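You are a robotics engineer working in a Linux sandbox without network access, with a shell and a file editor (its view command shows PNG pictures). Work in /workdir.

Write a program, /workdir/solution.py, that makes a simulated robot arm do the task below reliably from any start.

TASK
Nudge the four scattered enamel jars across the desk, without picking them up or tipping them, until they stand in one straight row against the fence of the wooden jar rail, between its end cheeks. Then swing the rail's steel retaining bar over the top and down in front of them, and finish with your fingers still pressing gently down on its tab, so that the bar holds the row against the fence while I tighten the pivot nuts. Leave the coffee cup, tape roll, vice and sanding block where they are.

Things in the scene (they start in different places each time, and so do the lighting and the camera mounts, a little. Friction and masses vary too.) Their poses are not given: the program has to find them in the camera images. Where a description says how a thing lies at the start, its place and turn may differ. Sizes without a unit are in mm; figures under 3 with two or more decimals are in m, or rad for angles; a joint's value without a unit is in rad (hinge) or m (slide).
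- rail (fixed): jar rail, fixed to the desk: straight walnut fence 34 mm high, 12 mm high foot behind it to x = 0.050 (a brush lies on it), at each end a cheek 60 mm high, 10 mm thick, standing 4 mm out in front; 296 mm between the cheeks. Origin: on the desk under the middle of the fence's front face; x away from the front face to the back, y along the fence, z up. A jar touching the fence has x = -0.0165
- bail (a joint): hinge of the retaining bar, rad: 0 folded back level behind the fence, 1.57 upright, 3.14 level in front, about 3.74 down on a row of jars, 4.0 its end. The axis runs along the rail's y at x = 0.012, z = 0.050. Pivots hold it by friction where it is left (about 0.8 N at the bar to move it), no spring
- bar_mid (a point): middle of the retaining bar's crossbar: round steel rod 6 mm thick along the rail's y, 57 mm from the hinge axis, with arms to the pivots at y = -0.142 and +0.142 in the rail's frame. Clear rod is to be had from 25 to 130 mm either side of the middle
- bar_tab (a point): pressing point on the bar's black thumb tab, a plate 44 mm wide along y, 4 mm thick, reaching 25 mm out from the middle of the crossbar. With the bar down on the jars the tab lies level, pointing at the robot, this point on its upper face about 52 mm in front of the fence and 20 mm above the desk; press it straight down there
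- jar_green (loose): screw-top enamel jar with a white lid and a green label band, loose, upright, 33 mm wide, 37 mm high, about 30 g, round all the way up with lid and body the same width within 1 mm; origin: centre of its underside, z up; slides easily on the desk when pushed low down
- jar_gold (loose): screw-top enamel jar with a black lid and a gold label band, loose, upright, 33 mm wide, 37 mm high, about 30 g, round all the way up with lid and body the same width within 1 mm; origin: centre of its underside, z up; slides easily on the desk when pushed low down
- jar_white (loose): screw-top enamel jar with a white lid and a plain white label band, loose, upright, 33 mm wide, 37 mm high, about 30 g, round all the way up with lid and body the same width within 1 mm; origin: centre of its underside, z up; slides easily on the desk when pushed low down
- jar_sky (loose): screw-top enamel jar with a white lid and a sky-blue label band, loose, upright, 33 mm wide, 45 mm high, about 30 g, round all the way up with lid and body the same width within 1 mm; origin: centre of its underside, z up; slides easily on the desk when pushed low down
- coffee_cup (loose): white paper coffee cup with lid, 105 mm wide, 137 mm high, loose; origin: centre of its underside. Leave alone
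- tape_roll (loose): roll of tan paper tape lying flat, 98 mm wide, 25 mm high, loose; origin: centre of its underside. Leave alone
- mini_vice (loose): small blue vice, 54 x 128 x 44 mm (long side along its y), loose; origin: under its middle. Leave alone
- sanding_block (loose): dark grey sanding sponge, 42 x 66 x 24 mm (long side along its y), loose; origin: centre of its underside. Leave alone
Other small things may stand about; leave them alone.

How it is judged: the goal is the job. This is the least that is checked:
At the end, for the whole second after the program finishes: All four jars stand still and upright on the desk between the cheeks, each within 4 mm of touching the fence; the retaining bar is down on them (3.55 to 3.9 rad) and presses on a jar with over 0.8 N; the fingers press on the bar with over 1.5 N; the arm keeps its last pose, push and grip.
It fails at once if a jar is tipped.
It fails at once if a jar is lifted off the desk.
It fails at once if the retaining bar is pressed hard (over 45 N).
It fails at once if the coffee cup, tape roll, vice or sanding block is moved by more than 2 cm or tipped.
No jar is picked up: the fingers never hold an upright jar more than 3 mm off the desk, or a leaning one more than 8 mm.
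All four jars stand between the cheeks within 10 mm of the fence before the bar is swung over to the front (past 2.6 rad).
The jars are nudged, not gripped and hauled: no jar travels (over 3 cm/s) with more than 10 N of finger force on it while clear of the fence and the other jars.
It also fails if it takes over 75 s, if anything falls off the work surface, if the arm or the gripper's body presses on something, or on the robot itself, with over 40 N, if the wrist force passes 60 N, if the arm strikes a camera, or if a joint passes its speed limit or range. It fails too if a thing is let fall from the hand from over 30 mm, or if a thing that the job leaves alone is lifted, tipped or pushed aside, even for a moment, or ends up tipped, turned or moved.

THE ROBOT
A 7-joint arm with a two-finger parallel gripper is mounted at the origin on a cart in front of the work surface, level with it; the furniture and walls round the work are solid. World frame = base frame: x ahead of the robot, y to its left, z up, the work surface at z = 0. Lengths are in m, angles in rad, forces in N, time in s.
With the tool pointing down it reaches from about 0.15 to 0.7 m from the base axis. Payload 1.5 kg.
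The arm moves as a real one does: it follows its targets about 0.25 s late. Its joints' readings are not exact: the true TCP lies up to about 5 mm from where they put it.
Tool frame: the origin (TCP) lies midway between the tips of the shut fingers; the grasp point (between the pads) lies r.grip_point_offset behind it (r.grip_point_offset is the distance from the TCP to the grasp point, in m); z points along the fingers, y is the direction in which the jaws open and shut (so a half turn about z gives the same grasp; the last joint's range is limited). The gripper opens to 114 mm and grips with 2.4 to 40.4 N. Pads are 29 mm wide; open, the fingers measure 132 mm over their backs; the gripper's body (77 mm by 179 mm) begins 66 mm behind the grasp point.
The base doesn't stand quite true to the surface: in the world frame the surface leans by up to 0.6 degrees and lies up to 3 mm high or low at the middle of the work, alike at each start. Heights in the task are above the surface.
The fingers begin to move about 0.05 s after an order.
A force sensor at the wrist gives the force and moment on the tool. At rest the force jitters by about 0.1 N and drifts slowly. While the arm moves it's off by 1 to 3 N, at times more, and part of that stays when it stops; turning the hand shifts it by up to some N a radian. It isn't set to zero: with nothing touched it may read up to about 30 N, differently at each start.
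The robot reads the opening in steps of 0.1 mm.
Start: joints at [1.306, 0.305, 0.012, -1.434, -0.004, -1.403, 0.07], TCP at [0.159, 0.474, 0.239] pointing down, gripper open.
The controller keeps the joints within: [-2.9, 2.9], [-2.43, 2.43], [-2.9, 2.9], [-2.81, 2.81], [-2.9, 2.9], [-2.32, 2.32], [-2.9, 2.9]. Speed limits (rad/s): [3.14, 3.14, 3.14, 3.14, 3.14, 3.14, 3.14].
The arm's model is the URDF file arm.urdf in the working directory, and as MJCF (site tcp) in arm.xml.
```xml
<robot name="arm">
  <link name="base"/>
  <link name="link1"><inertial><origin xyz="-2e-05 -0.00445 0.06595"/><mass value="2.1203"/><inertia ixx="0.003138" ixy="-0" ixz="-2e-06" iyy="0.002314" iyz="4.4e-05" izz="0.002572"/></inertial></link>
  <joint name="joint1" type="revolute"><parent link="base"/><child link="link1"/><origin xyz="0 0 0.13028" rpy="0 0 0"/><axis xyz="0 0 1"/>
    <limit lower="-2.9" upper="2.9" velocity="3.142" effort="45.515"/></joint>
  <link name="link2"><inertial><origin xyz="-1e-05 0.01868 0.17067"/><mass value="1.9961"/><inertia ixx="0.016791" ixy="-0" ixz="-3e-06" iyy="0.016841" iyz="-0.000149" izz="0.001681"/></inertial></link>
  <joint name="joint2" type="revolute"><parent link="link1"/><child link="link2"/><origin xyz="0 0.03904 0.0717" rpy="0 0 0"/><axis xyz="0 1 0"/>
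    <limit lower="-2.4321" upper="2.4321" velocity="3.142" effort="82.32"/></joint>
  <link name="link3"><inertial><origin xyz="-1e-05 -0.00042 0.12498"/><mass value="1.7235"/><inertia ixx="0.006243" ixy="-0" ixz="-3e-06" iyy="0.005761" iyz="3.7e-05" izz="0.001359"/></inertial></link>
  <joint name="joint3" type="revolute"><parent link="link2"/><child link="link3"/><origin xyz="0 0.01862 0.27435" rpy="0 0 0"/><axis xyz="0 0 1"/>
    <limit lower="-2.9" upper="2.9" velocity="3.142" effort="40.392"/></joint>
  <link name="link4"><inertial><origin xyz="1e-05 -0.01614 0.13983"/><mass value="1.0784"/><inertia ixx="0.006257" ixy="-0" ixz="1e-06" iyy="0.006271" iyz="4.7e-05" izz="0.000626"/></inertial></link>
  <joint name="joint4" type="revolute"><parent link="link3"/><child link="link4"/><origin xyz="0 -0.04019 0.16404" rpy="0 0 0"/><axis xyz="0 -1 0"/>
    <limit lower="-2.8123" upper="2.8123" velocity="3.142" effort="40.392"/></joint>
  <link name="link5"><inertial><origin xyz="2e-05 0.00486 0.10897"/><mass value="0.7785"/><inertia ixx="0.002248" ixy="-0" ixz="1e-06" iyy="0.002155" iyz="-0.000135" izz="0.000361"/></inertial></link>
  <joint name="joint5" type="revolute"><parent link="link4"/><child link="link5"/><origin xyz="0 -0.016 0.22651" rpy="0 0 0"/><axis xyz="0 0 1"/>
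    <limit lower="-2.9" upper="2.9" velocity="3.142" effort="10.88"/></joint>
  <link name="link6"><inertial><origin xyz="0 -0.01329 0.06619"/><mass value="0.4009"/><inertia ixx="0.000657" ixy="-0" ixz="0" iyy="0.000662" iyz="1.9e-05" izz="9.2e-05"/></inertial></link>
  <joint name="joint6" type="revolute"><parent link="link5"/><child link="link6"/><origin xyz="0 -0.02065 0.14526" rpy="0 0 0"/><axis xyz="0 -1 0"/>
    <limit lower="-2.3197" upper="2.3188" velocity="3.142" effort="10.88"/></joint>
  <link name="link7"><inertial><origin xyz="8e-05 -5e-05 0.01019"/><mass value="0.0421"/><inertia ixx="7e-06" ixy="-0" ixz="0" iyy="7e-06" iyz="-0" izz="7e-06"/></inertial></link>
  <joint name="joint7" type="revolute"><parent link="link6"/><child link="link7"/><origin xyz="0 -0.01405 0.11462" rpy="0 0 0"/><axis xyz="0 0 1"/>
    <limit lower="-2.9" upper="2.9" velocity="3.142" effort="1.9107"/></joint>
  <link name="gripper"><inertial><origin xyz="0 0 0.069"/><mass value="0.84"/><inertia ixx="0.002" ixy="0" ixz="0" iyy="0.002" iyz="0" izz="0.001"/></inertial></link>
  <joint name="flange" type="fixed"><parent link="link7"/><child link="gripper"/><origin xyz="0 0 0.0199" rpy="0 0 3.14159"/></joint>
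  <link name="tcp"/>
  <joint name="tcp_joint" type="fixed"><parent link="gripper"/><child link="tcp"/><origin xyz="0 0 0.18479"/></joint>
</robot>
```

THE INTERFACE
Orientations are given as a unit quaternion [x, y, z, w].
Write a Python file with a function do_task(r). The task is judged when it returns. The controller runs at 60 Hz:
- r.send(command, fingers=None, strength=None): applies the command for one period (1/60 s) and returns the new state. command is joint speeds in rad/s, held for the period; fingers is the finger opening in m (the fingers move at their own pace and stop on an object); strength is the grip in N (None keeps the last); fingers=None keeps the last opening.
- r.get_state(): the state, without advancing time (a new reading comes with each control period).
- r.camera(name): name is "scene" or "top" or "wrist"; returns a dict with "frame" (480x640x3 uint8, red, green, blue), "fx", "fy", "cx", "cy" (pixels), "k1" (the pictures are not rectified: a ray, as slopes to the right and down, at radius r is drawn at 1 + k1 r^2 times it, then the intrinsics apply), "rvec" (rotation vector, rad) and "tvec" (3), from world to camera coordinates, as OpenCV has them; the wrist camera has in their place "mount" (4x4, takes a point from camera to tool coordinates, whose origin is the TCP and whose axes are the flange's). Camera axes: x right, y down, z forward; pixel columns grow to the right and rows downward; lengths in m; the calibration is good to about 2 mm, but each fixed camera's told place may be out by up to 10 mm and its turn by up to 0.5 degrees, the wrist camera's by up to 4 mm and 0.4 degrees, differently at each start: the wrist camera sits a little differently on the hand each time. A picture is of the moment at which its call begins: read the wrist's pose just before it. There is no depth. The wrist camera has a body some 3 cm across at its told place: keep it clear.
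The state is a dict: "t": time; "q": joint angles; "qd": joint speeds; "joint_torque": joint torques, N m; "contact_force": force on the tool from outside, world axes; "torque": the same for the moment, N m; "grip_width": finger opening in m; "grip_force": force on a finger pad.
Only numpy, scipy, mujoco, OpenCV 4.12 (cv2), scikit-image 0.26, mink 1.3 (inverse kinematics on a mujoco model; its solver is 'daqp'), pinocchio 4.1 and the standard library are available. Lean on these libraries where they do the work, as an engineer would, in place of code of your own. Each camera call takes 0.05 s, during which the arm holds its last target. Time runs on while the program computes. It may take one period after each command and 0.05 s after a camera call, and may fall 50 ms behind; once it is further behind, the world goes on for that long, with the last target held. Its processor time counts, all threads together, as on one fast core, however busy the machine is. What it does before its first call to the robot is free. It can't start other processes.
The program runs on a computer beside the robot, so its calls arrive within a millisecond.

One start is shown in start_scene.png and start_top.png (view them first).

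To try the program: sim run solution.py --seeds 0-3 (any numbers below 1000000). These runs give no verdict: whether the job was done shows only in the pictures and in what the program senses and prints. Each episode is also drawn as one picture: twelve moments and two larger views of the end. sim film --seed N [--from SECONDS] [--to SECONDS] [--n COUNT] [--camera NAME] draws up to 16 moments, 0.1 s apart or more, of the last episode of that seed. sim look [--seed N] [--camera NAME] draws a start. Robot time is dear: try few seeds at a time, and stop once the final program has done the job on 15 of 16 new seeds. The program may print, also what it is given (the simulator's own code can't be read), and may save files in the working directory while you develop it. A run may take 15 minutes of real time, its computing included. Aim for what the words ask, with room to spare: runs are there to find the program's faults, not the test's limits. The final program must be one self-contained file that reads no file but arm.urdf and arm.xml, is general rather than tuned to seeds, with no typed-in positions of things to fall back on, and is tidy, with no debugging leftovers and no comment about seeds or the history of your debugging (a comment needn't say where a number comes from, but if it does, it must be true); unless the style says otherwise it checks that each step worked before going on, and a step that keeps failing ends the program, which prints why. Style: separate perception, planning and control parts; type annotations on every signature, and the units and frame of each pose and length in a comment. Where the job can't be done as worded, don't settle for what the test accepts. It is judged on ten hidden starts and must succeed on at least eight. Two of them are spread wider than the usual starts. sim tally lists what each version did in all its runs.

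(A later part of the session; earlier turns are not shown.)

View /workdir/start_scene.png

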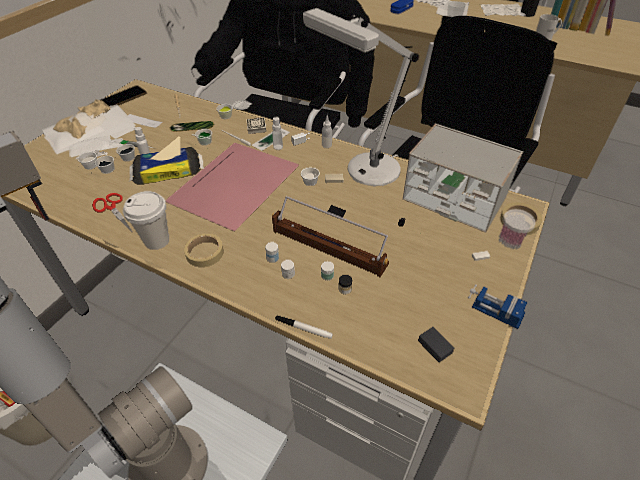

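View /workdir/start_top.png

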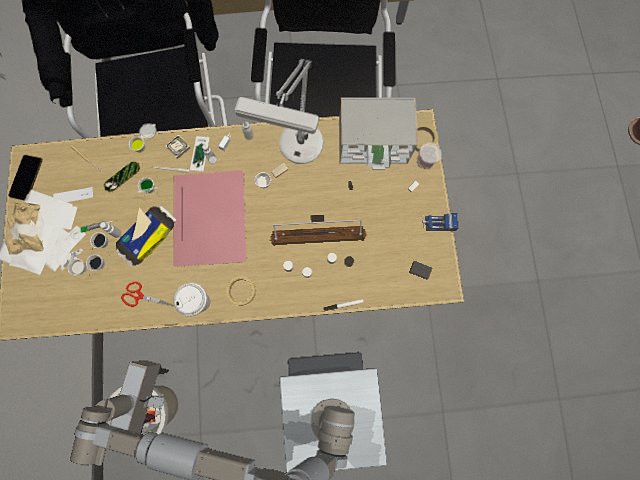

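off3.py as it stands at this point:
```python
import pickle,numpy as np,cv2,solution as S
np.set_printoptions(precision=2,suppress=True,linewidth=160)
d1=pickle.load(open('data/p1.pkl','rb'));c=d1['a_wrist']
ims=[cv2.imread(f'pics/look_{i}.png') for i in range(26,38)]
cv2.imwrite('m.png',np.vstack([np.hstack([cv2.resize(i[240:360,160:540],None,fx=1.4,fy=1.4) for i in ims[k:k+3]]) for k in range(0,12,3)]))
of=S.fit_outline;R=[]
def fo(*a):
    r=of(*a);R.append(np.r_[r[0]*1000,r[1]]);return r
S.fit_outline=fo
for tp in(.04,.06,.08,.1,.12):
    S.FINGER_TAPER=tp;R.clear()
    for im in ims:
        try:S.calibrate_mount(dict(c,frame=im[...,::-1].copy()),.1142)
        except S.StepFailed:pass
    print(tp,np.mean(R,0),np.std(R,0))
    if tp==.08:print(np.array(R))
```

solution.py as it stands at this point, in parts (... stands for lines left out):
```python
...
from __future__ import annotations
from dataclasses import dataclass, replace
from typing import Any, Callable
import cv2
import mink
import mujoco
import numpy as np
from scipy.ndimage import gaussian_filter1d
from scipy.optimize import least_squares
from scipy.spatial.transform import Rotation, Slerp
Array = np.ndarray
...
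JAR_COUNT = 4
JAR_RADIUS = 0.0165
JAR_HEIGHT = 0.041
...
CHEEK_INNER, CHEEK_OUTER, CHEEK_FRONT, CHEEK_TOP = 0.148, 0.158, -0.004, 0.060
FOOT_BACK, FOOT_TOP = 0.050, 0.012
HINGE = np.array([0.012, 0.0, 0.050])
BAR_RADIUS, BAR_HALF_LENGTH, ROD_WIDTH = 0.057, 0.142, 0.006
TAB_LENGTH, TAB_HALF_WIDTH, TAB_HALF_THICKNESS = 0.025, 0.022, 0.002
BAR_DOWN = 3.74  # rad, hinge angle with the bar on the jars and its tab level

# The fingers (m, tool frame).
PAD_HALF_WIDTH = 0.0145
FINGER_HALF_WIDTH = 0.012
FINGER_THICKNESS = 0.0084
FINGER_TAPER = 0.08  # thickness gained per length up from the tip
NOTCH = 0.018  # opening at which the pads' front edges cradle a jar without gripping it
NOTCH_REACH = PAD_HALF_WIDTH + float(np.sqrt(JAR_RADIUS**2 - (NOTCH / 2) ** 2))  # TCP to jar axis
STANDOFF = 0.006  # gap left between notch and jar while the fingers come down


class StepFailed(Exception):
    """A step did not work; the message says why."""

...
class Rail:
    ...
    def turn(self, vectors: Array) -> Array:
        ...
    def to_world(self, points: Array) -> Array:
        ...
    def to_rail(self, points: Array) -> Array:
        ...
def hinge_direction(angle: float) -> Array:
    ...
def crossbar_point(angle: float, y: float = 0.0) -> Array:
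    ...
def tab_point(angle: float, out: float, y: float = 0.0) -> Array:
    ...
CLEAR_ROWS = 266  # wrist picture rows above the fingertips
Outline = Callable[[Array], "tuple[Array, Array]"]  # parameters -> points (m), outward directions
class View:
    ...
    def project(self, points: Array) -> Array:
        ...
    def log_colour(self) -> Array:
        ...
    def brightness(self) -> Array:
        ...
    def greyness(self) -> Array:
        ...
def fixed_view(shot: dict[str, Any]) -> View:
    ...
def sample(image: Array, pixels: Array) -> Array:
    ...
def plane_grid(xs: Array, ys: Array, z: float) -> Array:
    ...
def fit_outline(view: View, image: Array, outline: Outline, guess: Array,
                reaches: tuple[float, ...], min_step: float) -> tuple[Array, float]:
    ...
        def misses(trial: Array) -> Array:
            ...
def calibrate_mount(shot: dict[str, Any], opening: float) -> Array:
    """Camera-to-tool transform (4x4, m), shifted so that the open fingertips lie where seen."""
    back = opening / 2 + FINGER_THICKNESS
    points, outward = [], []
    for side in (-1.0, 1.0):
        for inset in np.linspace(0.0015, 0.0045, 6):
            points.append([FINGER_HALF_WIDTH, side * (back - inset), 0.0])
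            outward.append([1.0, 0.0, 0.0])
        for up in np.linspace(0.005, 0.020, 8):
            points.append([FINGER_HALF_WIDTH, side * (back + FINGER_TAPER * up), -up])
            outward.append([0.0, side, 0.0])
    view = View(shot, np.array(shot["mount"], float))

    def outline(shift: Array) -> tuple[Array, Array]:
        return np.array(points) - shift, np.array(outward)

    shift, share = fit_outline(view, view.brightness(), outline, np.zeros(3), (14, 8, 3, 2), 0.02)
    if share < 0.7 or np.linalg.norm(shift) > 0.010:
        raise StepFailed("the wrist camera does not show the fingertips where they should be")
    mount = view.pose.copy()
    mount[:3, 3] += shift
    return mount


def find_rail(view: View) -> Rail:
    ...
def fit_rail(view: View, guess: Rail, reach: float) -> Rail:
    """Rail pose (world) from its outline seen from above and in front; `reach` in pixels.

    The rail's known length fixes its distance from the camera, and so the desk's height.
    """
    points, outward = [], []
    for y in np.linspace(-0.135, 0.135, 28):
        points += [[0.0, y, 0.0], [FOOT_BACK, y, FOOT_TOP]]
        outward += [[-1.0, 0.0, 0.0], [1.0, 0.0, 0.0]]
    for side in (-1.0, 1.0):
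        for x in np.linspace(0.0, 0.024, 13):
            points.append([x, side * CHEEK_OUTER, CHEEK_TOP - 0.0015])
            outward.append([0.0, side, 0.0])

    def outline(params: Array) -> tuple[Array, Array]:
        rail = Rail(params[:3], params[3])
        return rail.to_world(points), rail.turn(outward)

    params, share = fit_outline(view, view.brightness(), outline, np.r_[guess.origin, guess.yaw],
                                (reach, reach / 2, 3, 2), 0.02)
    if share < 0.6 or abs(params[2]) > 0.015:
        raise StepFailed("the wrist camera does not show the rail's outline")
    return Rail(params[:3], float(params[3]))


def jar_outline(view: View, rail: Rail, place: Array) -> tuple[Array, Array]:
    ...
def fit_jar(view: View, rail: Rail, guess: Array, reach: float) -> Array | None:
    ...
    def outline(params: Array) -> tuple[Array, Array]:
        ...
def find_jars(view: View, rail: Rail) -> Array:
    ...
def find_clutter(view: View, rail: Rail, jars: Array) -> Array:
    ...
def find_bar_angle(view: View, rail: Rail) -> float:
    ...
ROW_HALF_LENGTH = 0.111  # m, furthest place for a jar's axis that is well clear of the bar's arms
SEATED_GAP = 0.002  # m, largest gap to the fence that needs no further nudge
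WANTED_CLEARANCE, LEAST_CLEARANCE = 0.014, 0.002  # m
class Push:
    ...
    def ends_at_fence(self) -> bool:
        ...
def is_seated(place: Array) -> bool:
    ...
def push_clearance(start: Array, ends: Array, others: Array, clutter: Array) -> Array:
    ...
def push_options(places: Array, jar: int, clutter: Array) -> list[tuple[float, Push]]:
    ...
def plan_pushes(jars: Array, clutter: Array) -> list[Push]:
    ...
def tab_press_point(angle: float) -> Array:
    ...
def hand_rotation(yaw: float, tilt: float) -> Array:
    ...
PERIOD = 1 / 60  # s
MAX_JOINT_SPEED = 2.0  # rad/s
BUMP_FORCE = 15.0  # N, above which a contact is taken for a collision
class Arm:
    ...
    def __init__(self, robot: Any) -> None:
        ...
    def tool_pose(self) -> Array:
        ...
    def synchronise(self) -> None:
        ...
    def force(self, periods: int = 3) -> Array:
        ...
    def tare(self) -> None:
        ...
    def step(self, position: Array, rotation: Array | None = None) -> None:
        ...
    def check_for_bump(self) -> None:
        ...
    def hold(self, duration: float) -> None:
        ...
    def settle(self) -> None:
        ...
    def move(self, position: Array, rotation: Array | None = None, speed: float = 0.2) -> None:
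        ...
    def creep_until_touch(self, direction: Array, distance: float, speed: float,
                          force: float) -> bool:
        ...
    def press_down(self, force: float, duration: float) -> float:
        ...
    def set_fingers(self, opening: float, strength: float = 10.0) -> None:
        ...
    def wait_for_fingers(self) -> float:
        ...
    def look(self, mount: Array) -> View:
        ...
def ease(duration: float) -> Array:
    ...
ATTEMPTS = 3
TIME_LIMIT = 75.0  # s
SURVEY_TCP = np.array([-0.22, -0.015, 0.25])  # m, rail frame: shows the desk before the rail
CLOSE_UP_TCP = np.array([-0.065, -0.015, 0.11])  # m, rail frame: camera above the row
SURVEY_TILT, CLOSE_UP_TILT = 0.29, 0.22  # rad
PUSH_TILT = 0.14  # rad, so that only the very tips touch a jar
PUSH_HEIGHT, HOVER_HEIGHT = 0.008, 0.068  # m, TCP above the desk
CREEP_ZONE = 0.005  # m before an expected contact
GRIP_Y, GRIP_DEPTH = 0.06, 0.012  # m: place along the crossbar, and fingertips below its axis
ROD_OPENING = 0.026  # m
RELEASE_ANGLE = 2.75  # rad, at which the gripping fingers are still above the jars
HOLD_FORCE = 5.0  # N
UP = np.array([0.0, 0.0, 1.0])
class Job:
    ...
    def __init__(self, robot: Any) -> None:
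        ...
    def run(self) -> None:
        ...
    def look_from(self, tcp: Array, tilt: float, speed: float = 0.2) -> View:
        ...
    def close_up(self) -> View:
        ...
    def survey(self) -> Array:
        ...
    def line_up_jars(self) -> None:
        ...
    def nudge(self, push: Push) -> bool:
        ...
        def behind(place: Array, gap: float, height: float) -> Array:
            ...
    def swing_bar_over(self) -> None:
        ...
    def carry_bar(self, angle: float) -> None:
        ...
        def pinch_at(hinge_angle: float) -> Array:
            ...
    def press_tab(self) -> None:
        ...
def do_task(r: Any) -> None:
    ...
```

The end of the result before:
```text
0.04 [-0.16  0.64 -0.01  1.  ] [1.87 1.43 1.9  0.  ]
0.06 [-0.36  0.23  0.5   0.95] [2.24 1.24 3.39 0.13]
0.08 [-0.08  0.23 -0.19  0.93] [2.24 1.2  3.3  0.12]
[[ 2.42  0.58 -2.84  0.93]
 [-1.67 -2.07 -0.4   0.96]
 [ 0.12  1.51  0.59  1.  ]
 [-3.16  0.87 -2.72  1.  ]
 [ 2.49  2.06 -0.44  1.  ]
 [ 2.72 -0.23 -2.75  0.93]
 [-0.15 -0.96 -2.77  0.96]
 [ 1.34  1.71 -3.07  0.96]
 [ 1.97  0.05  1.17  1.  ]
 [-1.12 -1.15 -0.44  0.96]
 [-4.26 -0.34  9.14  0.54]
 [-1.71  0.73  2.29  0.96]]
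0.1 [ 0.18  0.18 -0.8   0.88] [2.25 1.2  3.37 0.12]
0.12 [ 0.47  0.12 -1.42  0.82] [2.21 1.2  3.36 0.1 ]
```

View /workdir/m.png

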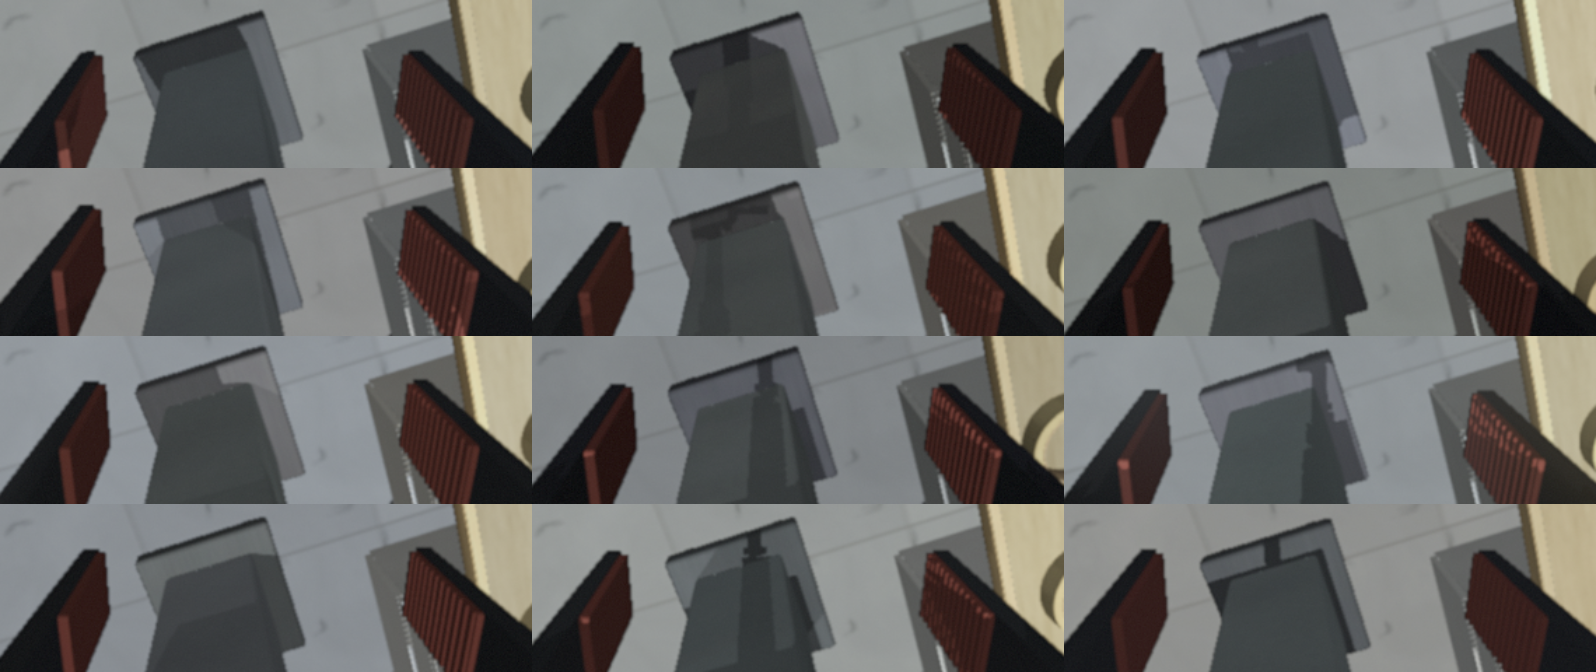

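```bash
cd /workdir; rm m.png; python - <<'E'
s=open('solution.py').read()
a=s.index('    back = opening / 2');b=s.index('    if share < 0.7 or')
s=s[:a]+'''    back = opening / 2 + TIP_THICKNESS
    tips = [([TIP_HALF_WIDTH, side * (back - inset), 0.0], [1.0, 0.0, 0.0])
            for side in (-1, 1) for inset in np.linspace(0.0015, 0.0045, 6)]
    backs = [([TIP_HALF_WIDTH + FINGER_FLARE * up, side * (back + FINGER_TAPER * up), -up],
              [0.0, side, 0.0]) for side in (-1, 1) for up in np.linspace(0.005, 0.020, 8)]
    points, outward = np.array(tips + backs).transpose(1, 0, 2)
    view = View(shot, np.array(shot["mount"], float))
    image = view.log_colour()[..., 1].copy()
    shifts = np.mgrid[-7:8, -7:8, -7:8].reshape(3, -1).T * 0.001
    outside, inside = (sample(image, view.project(points + side * outward - shifts[:, None]))
                       for side in (0.0008, -0.0008))
    guess = shifts[np.argmax(np.minimum(outside - inside, 0.6).mean(1))]

    def outline(shift: Array) -> tuple[Array, Array]:
        return points - shift, outward

    shift, share = fit_outline(view, view.brightness(), outline, guess, (3, 2), 0.01)
'''+s[b:]
a=s.index('PAD_HALF_WIDTH =');b=s.index('NOTCH = ')
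s=s[:a]+'''TIP_HALF_WIDTH, TIP_THICKNESS = 0.012, 0.0084
FINGER_FLARE, FINGER_TAPER = 0.055, 0.08  # half width and thickness gained per length from the tip
'''+s[b:]
s=s.replace('NOTCH_REACH = PAD_HALF_WIDTH','NOTCH_REACH = TIP_HALF_WIDTH').replace('FINGER_HALF_WIDTH','TIP_HALF_WIDTH').replace('FINGER_THICKNESS','TIP_THICKNESS')
open('solution.py','w').write(s)
E
python off3.py; python off1.py
```

View /workdir/m.png

```text
0.04 [ 0.49  0.61 -1.7   0.96] [1.92 1.43 1.84 0.03]
0.06 [ 0.78  0.55 -2.37  0.93] [1.94 1.44 1.84 0.04]
0.08 [ 1.01  0.5  -2.93  0.87] [1.94 1.45 1.81 0.05]
[[ 3.1   0.65 -4.67  0.82]
 [-1.05 -2.15 -2.28  0.93]
 [ 0.8   1.53 -1.12  0.86]
 [-2.56  0.89 -4.27  0.89]
 [ 3.4   2.01 -2.38  0.86]
 [ 3.4  -0.34 -4.31  0.82]
 [ 0.2  -0.99 -3.75  0.79]
 [ 2.03  1.64 -4.88  0.86]
 [ 2.81  0.03 -0.68  0.89]
 [-0.55 -1.17 -2.05  0.82]
 [ 1.66  3.23 -5.36  0.96]
 [-1.07  0.69  0.56  0.89]]
0.1 [ 1.29  0.42 -3.52  0.8 ] [1.97 1.45 1.82 0.09]
0.12 [ 1.56  0.37 -4.11  0.76] [1.99 1.45 1.75 0.12]
   fit (array([ 0.0031, -0.0007, -0.0013]), 0.8571428571428571) 0.006
   fit (array([ 0.0021, -0.0015,  0.0013]), 0.7142857142857143) 0.005
Rail(origin=array([ 0.5582, -0.164 ,  0.    ]), yaw=-0.12217304763960307) 0.17065024375915527
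   fit (array([ 0.0009,  0.0005, -0.0007]), 0.8928571428571429) 0.005
Rail(origin=array([ 0.609 , -0.0234,  0.    ]), yaw=0.017453292519943295)
   fit (array([ 0.612 , -0.0068, -0.0007,  0.0139]), 0.5975609756097561) 0.02
Traceback (most recent call last):
  File "/workdir/off1.py", line 15, in <module>
    ra=S.fit_rail(va,r,20);rb=S.fit_rail(vb,ra,14)
  File "/workdir/solution.py", line 242, in fit_rail
    raise StepFailed("the wrist camera does not show the rail's outline")
solution.StepFailed: the wrist camera does not show the rail's outline
```

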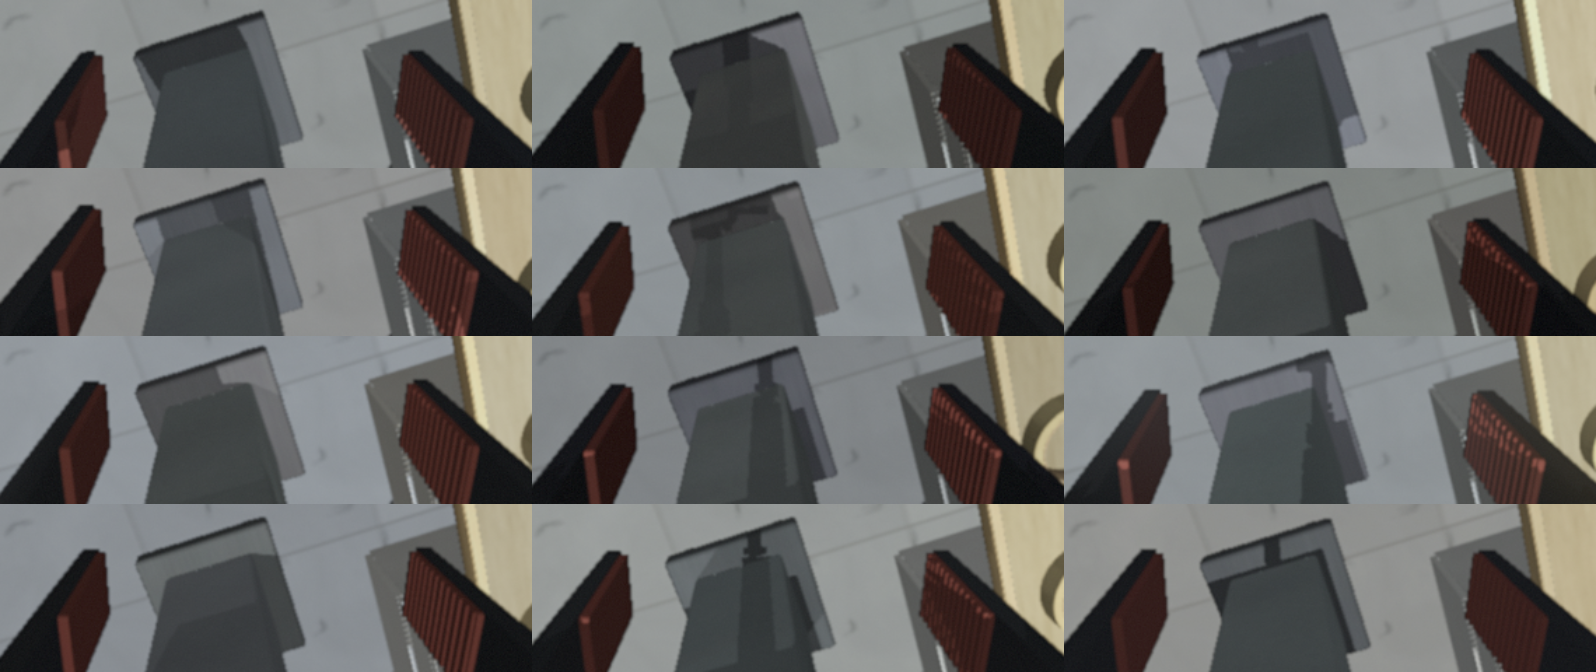

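```bash
cd /workdir; rm m.png; python - <<'E'
s=open('solution.py').read()
s=s.replace('''FINGER_FLARE, FINGER_TAPER = 0.055, 0.08  # half width and thickness gained per length from the tip''','FINGER_TAPER = 0.04  # thickness gained per length from the tip').replace('TIP_HALF_WIDTH + FINGER_FLARE * up','TIP_HALF_WIDTH').replace('= 0.012, 0.0084','= 0.013, 0.0084').replace('share < 0.6 or','share < 0.5 or')
open('solution.py','w').write(s)
E
python off1.py
```

View /workdir/m.png

```text
   fit (array([ 0.0028, -0.0005,  0.0019]), 1.0) 0.006
   fit (array([ 0.0026, -0.0007,  0.0024]), 0.8928571428571429) 0.005
Rail(origin=array([ 0.5582, -0.164 ,  0.    ]), yaw=-0.12217304763960307) 0.16158747673034668
   fit (array([0.0007, 0.0006, 0.0024]), 1.0) 0.006
Rail(origin=array([ 0.609 , -0.0234,  0.    ]), yaw=0.017453292519943295)
   fit (array([ 0.6127, -0.0069, -0.0038,  0.0141]), 0.5853658536585366) 0.019
   fit (array([ 0.6125, -0.0071, -0.0017,  0.0122]), 0.926829268292683) 0.011
   fit (array([-0.096 , -0.0295, -0.0007]), 1.0) 0.007
   fit (array([-0.1196,  0.0215,  0.0001]), 1.0) 0.006
   fit (array([-0.1256,  0.0938, -0.001 ]), 1.0) 0.007
   fit (array([-0.1214, -0.1066, -0.002 ]), 0.7916666666666666) 0.007
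[[-0.096  -0.0295]
 [-0.1196  0.0215]
 [-0.1256  0.0938]
 [-0.1214 -0.1066]] 0.044245004653930664
79
0.6399999999999997 0.6199999999999997 0.051331520080566406
[Push(jar=0, start=array([-0.096 , -0.0295]), end=array([-0.0165, -0.0295])), Push(jar=1, start=array([-0.1196,  0.0215]), end=array([-0.0165,  0.0215])), Push(jar=2, start=array([-0.1256,  0.0938]), end=array([-0.0165,  0.0938])), Push(jar=3, start=array([-0.1214, -0.1066]), end=array([-0.0165, -0.1066]))] 0.08972311019897461
```

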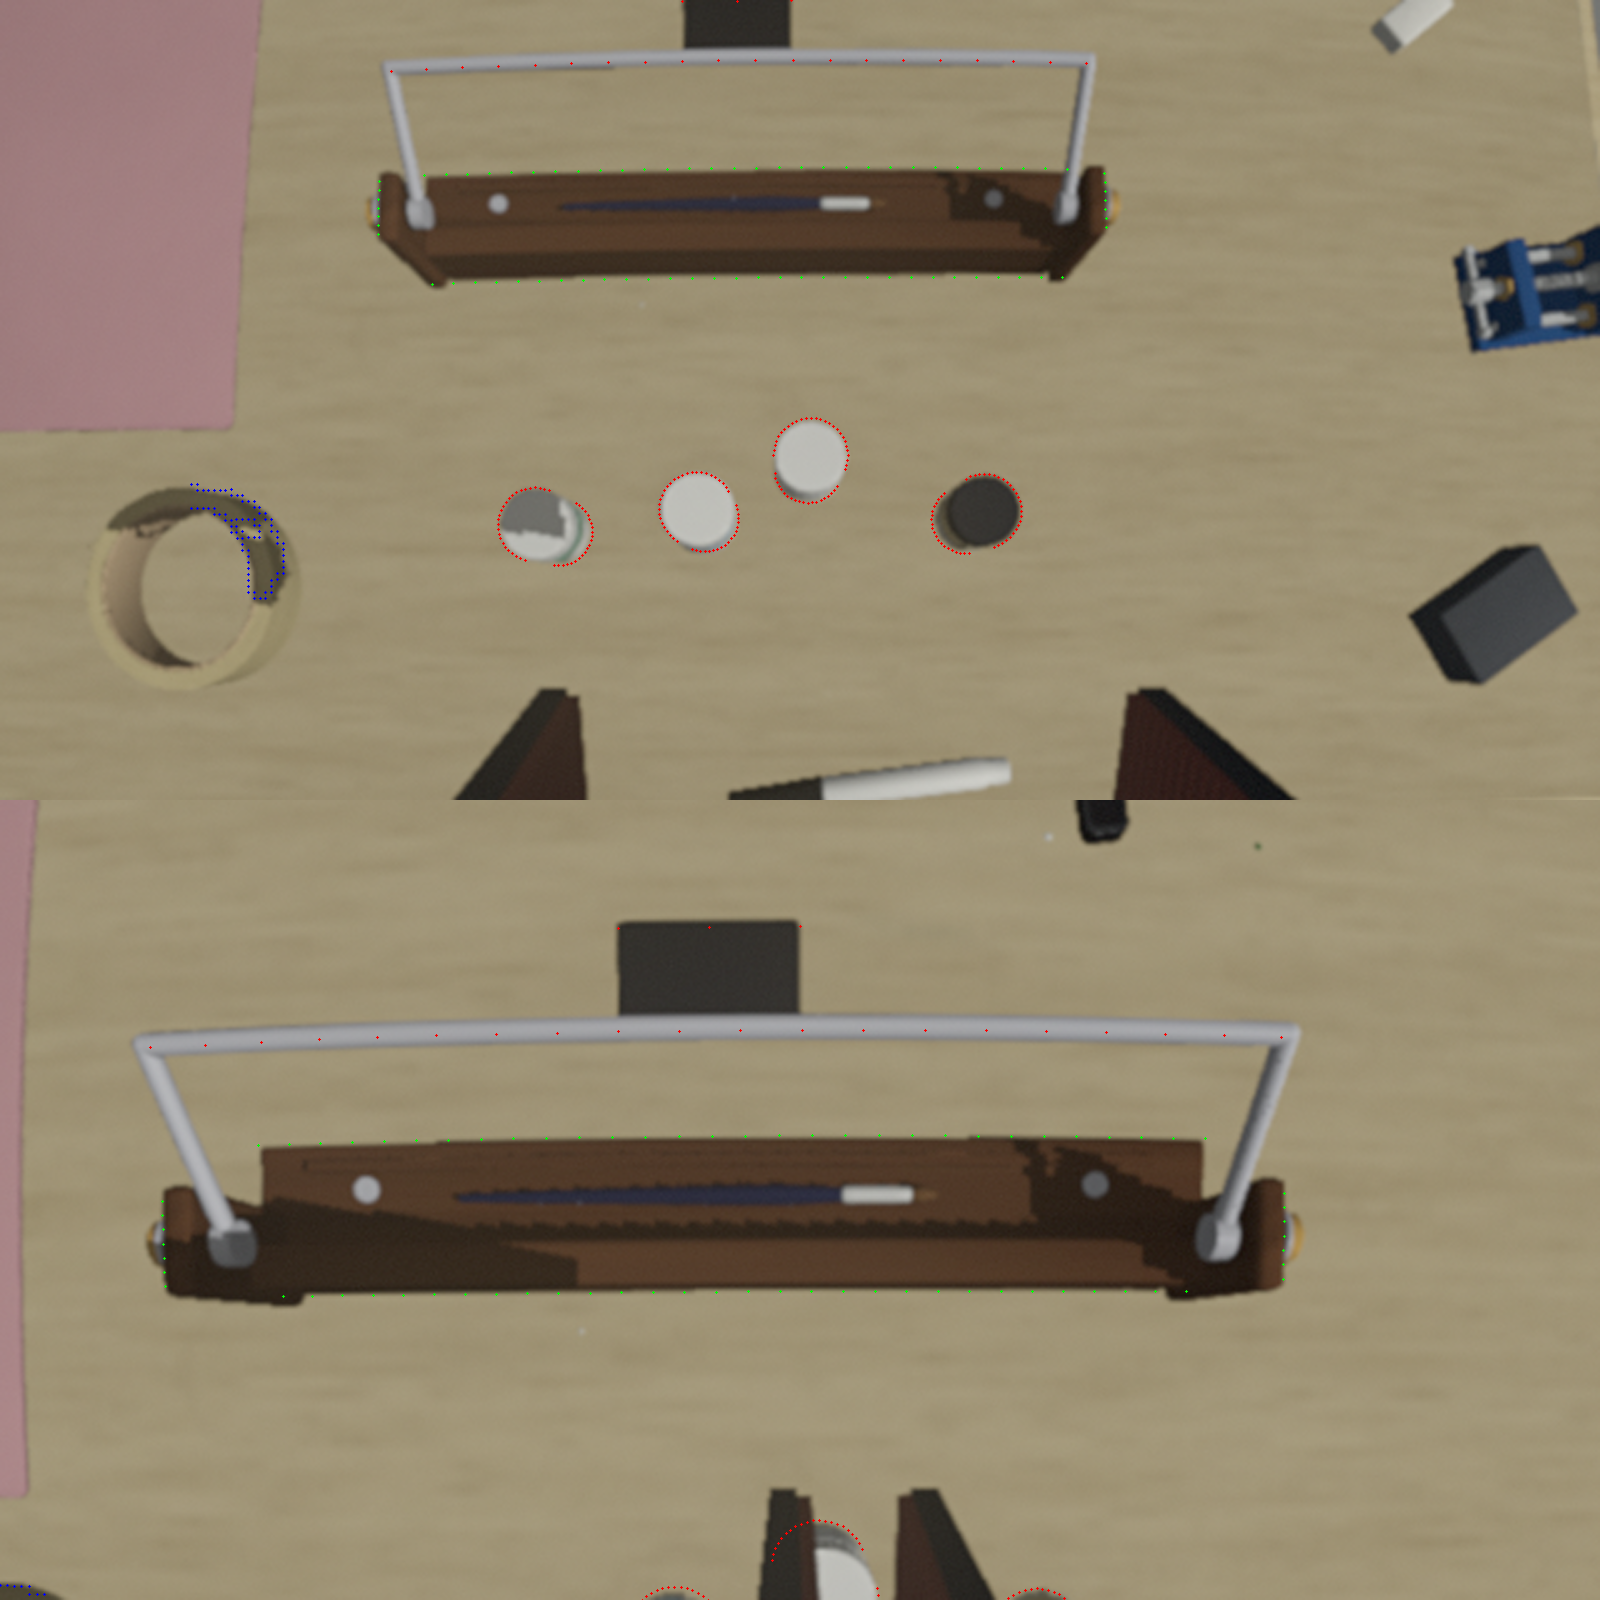

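```bash
cd /workdir; cat > wrap.txt <<'E'

import pickle as _pk, os as _os
TOUCH=True
_do=do_task
_rec={'views':[],'log':[],'ev':[]}
def _hook(cls,name,fn):
    o=getattr(cls,name)
    def w(self,*a,**k):
        res=o(self,*a,**k); fn(self,res,*a); return res
    setattr(cls,name,w)
_J=[None]
_oi=Job.__init__
def _init(self,r): _J[0]=self; _oi(self,r); _rec['mount']=self.mount; print('shift',np.round(1000*(self.mount[:3,3]-[0.0806826,-.014865,-.1652976]),1))
Job.__init__=_init
def _tcp(): return np.round(1000*_J[0].rail.to_rail(_J[0].arm.tool_pose()[:3,3]),1)
_hook(Arm,'look',lambda s,v,*a:_rec['views'].append((s.state['t'],v.shot,v.pose,_J[0].rail.origin,_J[0].rail.yaw)))
_hook(Arm,'step',lambda s,v,*a:_rec['log'].append(np.r_[s.state['t'],_J[0].rail.to_rail(s.position),_J[0].rail.to_rail(s.tool_pose()[:3,3]),s.force(1)@_J[0].rail.turn(np.eye(3)).T,s.state['grip_width'],s.state['grip_force']]))
_hook(Arm,'creep_until_touch',lambda s,v,*a:print('  t%.1f creep'%s.state['t'],v,_tcp()))
_hook(Job,'nudge',lambda s,v,p:print('t%.1f nudge'%s.arm.state['t'],v,np.round(p.start*1000),np.round(p.end*1000)))
_hook(Job,'survey',lambda s,v:print('t%.1f survey'%s.arm.state['t'],np.round(s.rail.origin*1000,1),round(s.rail.yaw,4),len(s.clutter)))
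_n=[0]
def _cu(s,v):
    print('t%.1f closeup'%s.arm.state['t'],np.round(s.rail.origin*1000,1),round(s.rail.yaw,4)); _n[0]+=1
    if TOUCH and _n[0]==1:
        a=s.arm;a.move(s.rail.to_world([-.023,0,.07]),hand_rotation(s.rail.yaw,0));a.settle();a.move(s.rail.to_world([-.023,0,.008]));a.settle()
        a.creep_until_touch(-UP,.02,.004,2);a.move(s.rail.to_world([-.023,0,.07]));a.settle()
_hook(Job,'close_up',_cu)
def do_task(r):
    try:_do(r)
    finally:
        n='data/r_%03d.pkl'%len(_os.listdir('data'));n=n[:-4]+'_%04d.pkl'%(abs(_J[0].rail.origin[1])*1e4)
        _rec['log']=np.array(_rec['log']);_pk.dump(_rec,open(n,'wb'));print(n)
E
cat solution.py wrap.txt > dev.py; sim run dev.py --seeds 0
```

```text
seed 0: ran (60.31 s, 0.19 s of it while the program computed)
  peaks (forces smoothed over 0.04 s; joint_speed as a share of its limit): {'wrist_N': 5.86, 'joint_speed': 0.62}
  printed:
    shift [ 2.8 -0.5  2. ]
    t4.6 survey [ 557.2 -158.2   -1.9] -0.1053 535
    t6.8 closeup [ 5.566e+02 -1.593e+02 -3.000e-01] -0.1074
      t10.9 creep True [-22.9   0.2   2. ]
      t17.3 creep True [-40.7 -24.7   7.6]
    t18.4 nudge True [-64. -25.] [-16. -25.]
      t24.1 creep True [-40.3  92.9   7.7]
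    t25.2 nudge True [-90.  94.] [-16.  94.]
      t30.6 creep True [-40.4 -94.3   7.6]
    t31.7 nudge True [-65. -96.] [-16. -96.]
      t38.1 creep True [-40.6  48.5   7.6]
    t39.1 nudge True [-124.   38.] [-16.  51.]
    t40.4 closeup [ 5.565e+02 -1.593e+02 -3.000e-01] -0.1064
    Jars in a row; gaps to the fence [-0.6 -0.6 -0.8 -0.2] mm.
    Bar at 0.86 rad.
    t49.7 closeup [ 5.565e+02 -1.593e+02 -3.000e-01] -0.1055
    Bar at 2.73 rad.
      t57.0 creep True [-55.2  -0.2  21.8]
    Holding the tab down with 6.1 N, 21.5 mm above the desk.
    data/r_003_1593.pkl
seed 0 drawn, picture: /workdir/pics/film_9_0.png
1 run
```

View /workdir/pics/film_9_0.png

```bash
cd /workdir; python -c "import matplotlib" ; cat > plot.py <<'E'
import pickle,sys,numpy as np,cv2
d=pickle.load(open(sys.argv[1],'rb'));L=d['log'];t0,t1=float(sys.argv[2]),float(sys.argv[3]);L=L[(L[:,0]>t0)&(L[:,0]<t1)]
W=1600;rows=[]
for cols,sc,nm in(([1,2,3,4,5,6],1000,'pos'),([7,8,9],1,'F'),([10],1000,'w'),([11],1,'gf')):
    H=420 if nm in('pos','F') else 150
    im=np.full((H,W,3),255,'u1');Y=L[:,cols]*sc;lo,hi=Y.min()-.5,Y.max()+.5
    for t in range(int(t0),int(t1)+1):
        x=int((t-t0)/(t1-t0)*W);cv2.line(im,(x,0),(x,H),(225,)*3);cv2.putText(im,str(t),(x,H-3),0,.4,(0,0,0))
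    for v in np.linspace(lo,hi,9):
        y=int((hi-v)/(hi-lo)*H);cv2.line(im,(0,y),(W,y),(225,)*3);cv2.putText(im,'%.1f'%v,(0,y),0,.4,(0,0,0))
    for k in range(len(cols)):
        c=[(0,0,255),(0,160,0),(255,0,0),(140,140,255),(120,220,120),(255,170,120)][k]
        cv2.polylines(im,[np.c_[(L[:,0]-t0)/(t1-t0)*W,(hi-Y[:,k])/(hi-lo)*H].astype('i4')],False,c,1)
    cv2.line(im,(0,0),(W,0),(0,0,0));rows.append(im)
cv2.imwrite('m.png',np.vstack(rows))
E
python plot.py data/r_003_1593.pkl 11 60
```

View /workdir/m.png

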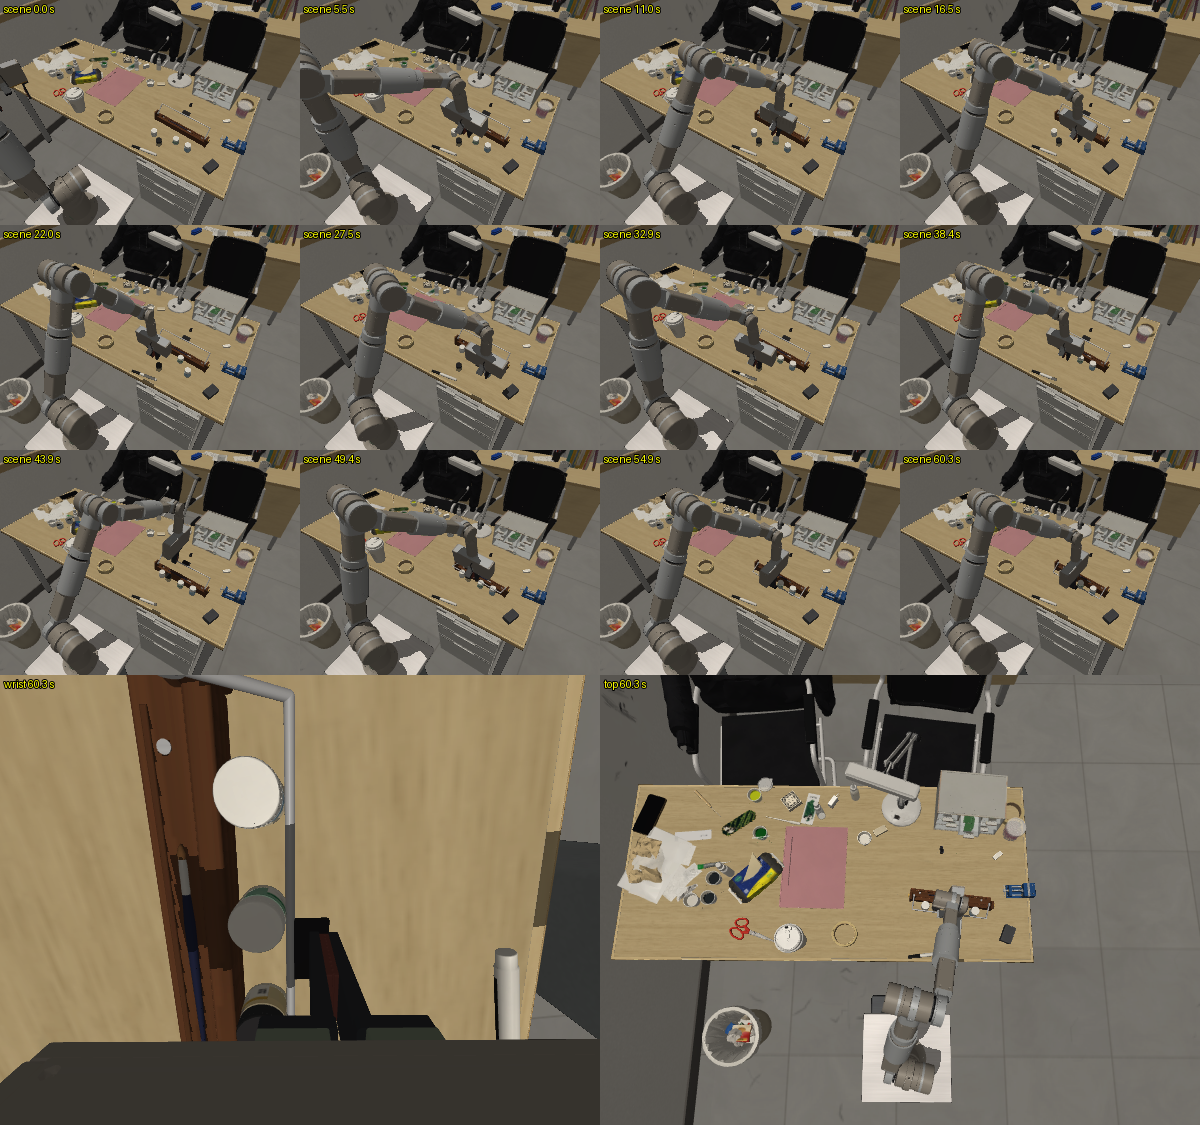

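```text
Traceback (most recent call last):
  File "<string>", line 1, in <module>
    import matplotlib
ModuleNotFoundError: No module named 'matplotlib'
```

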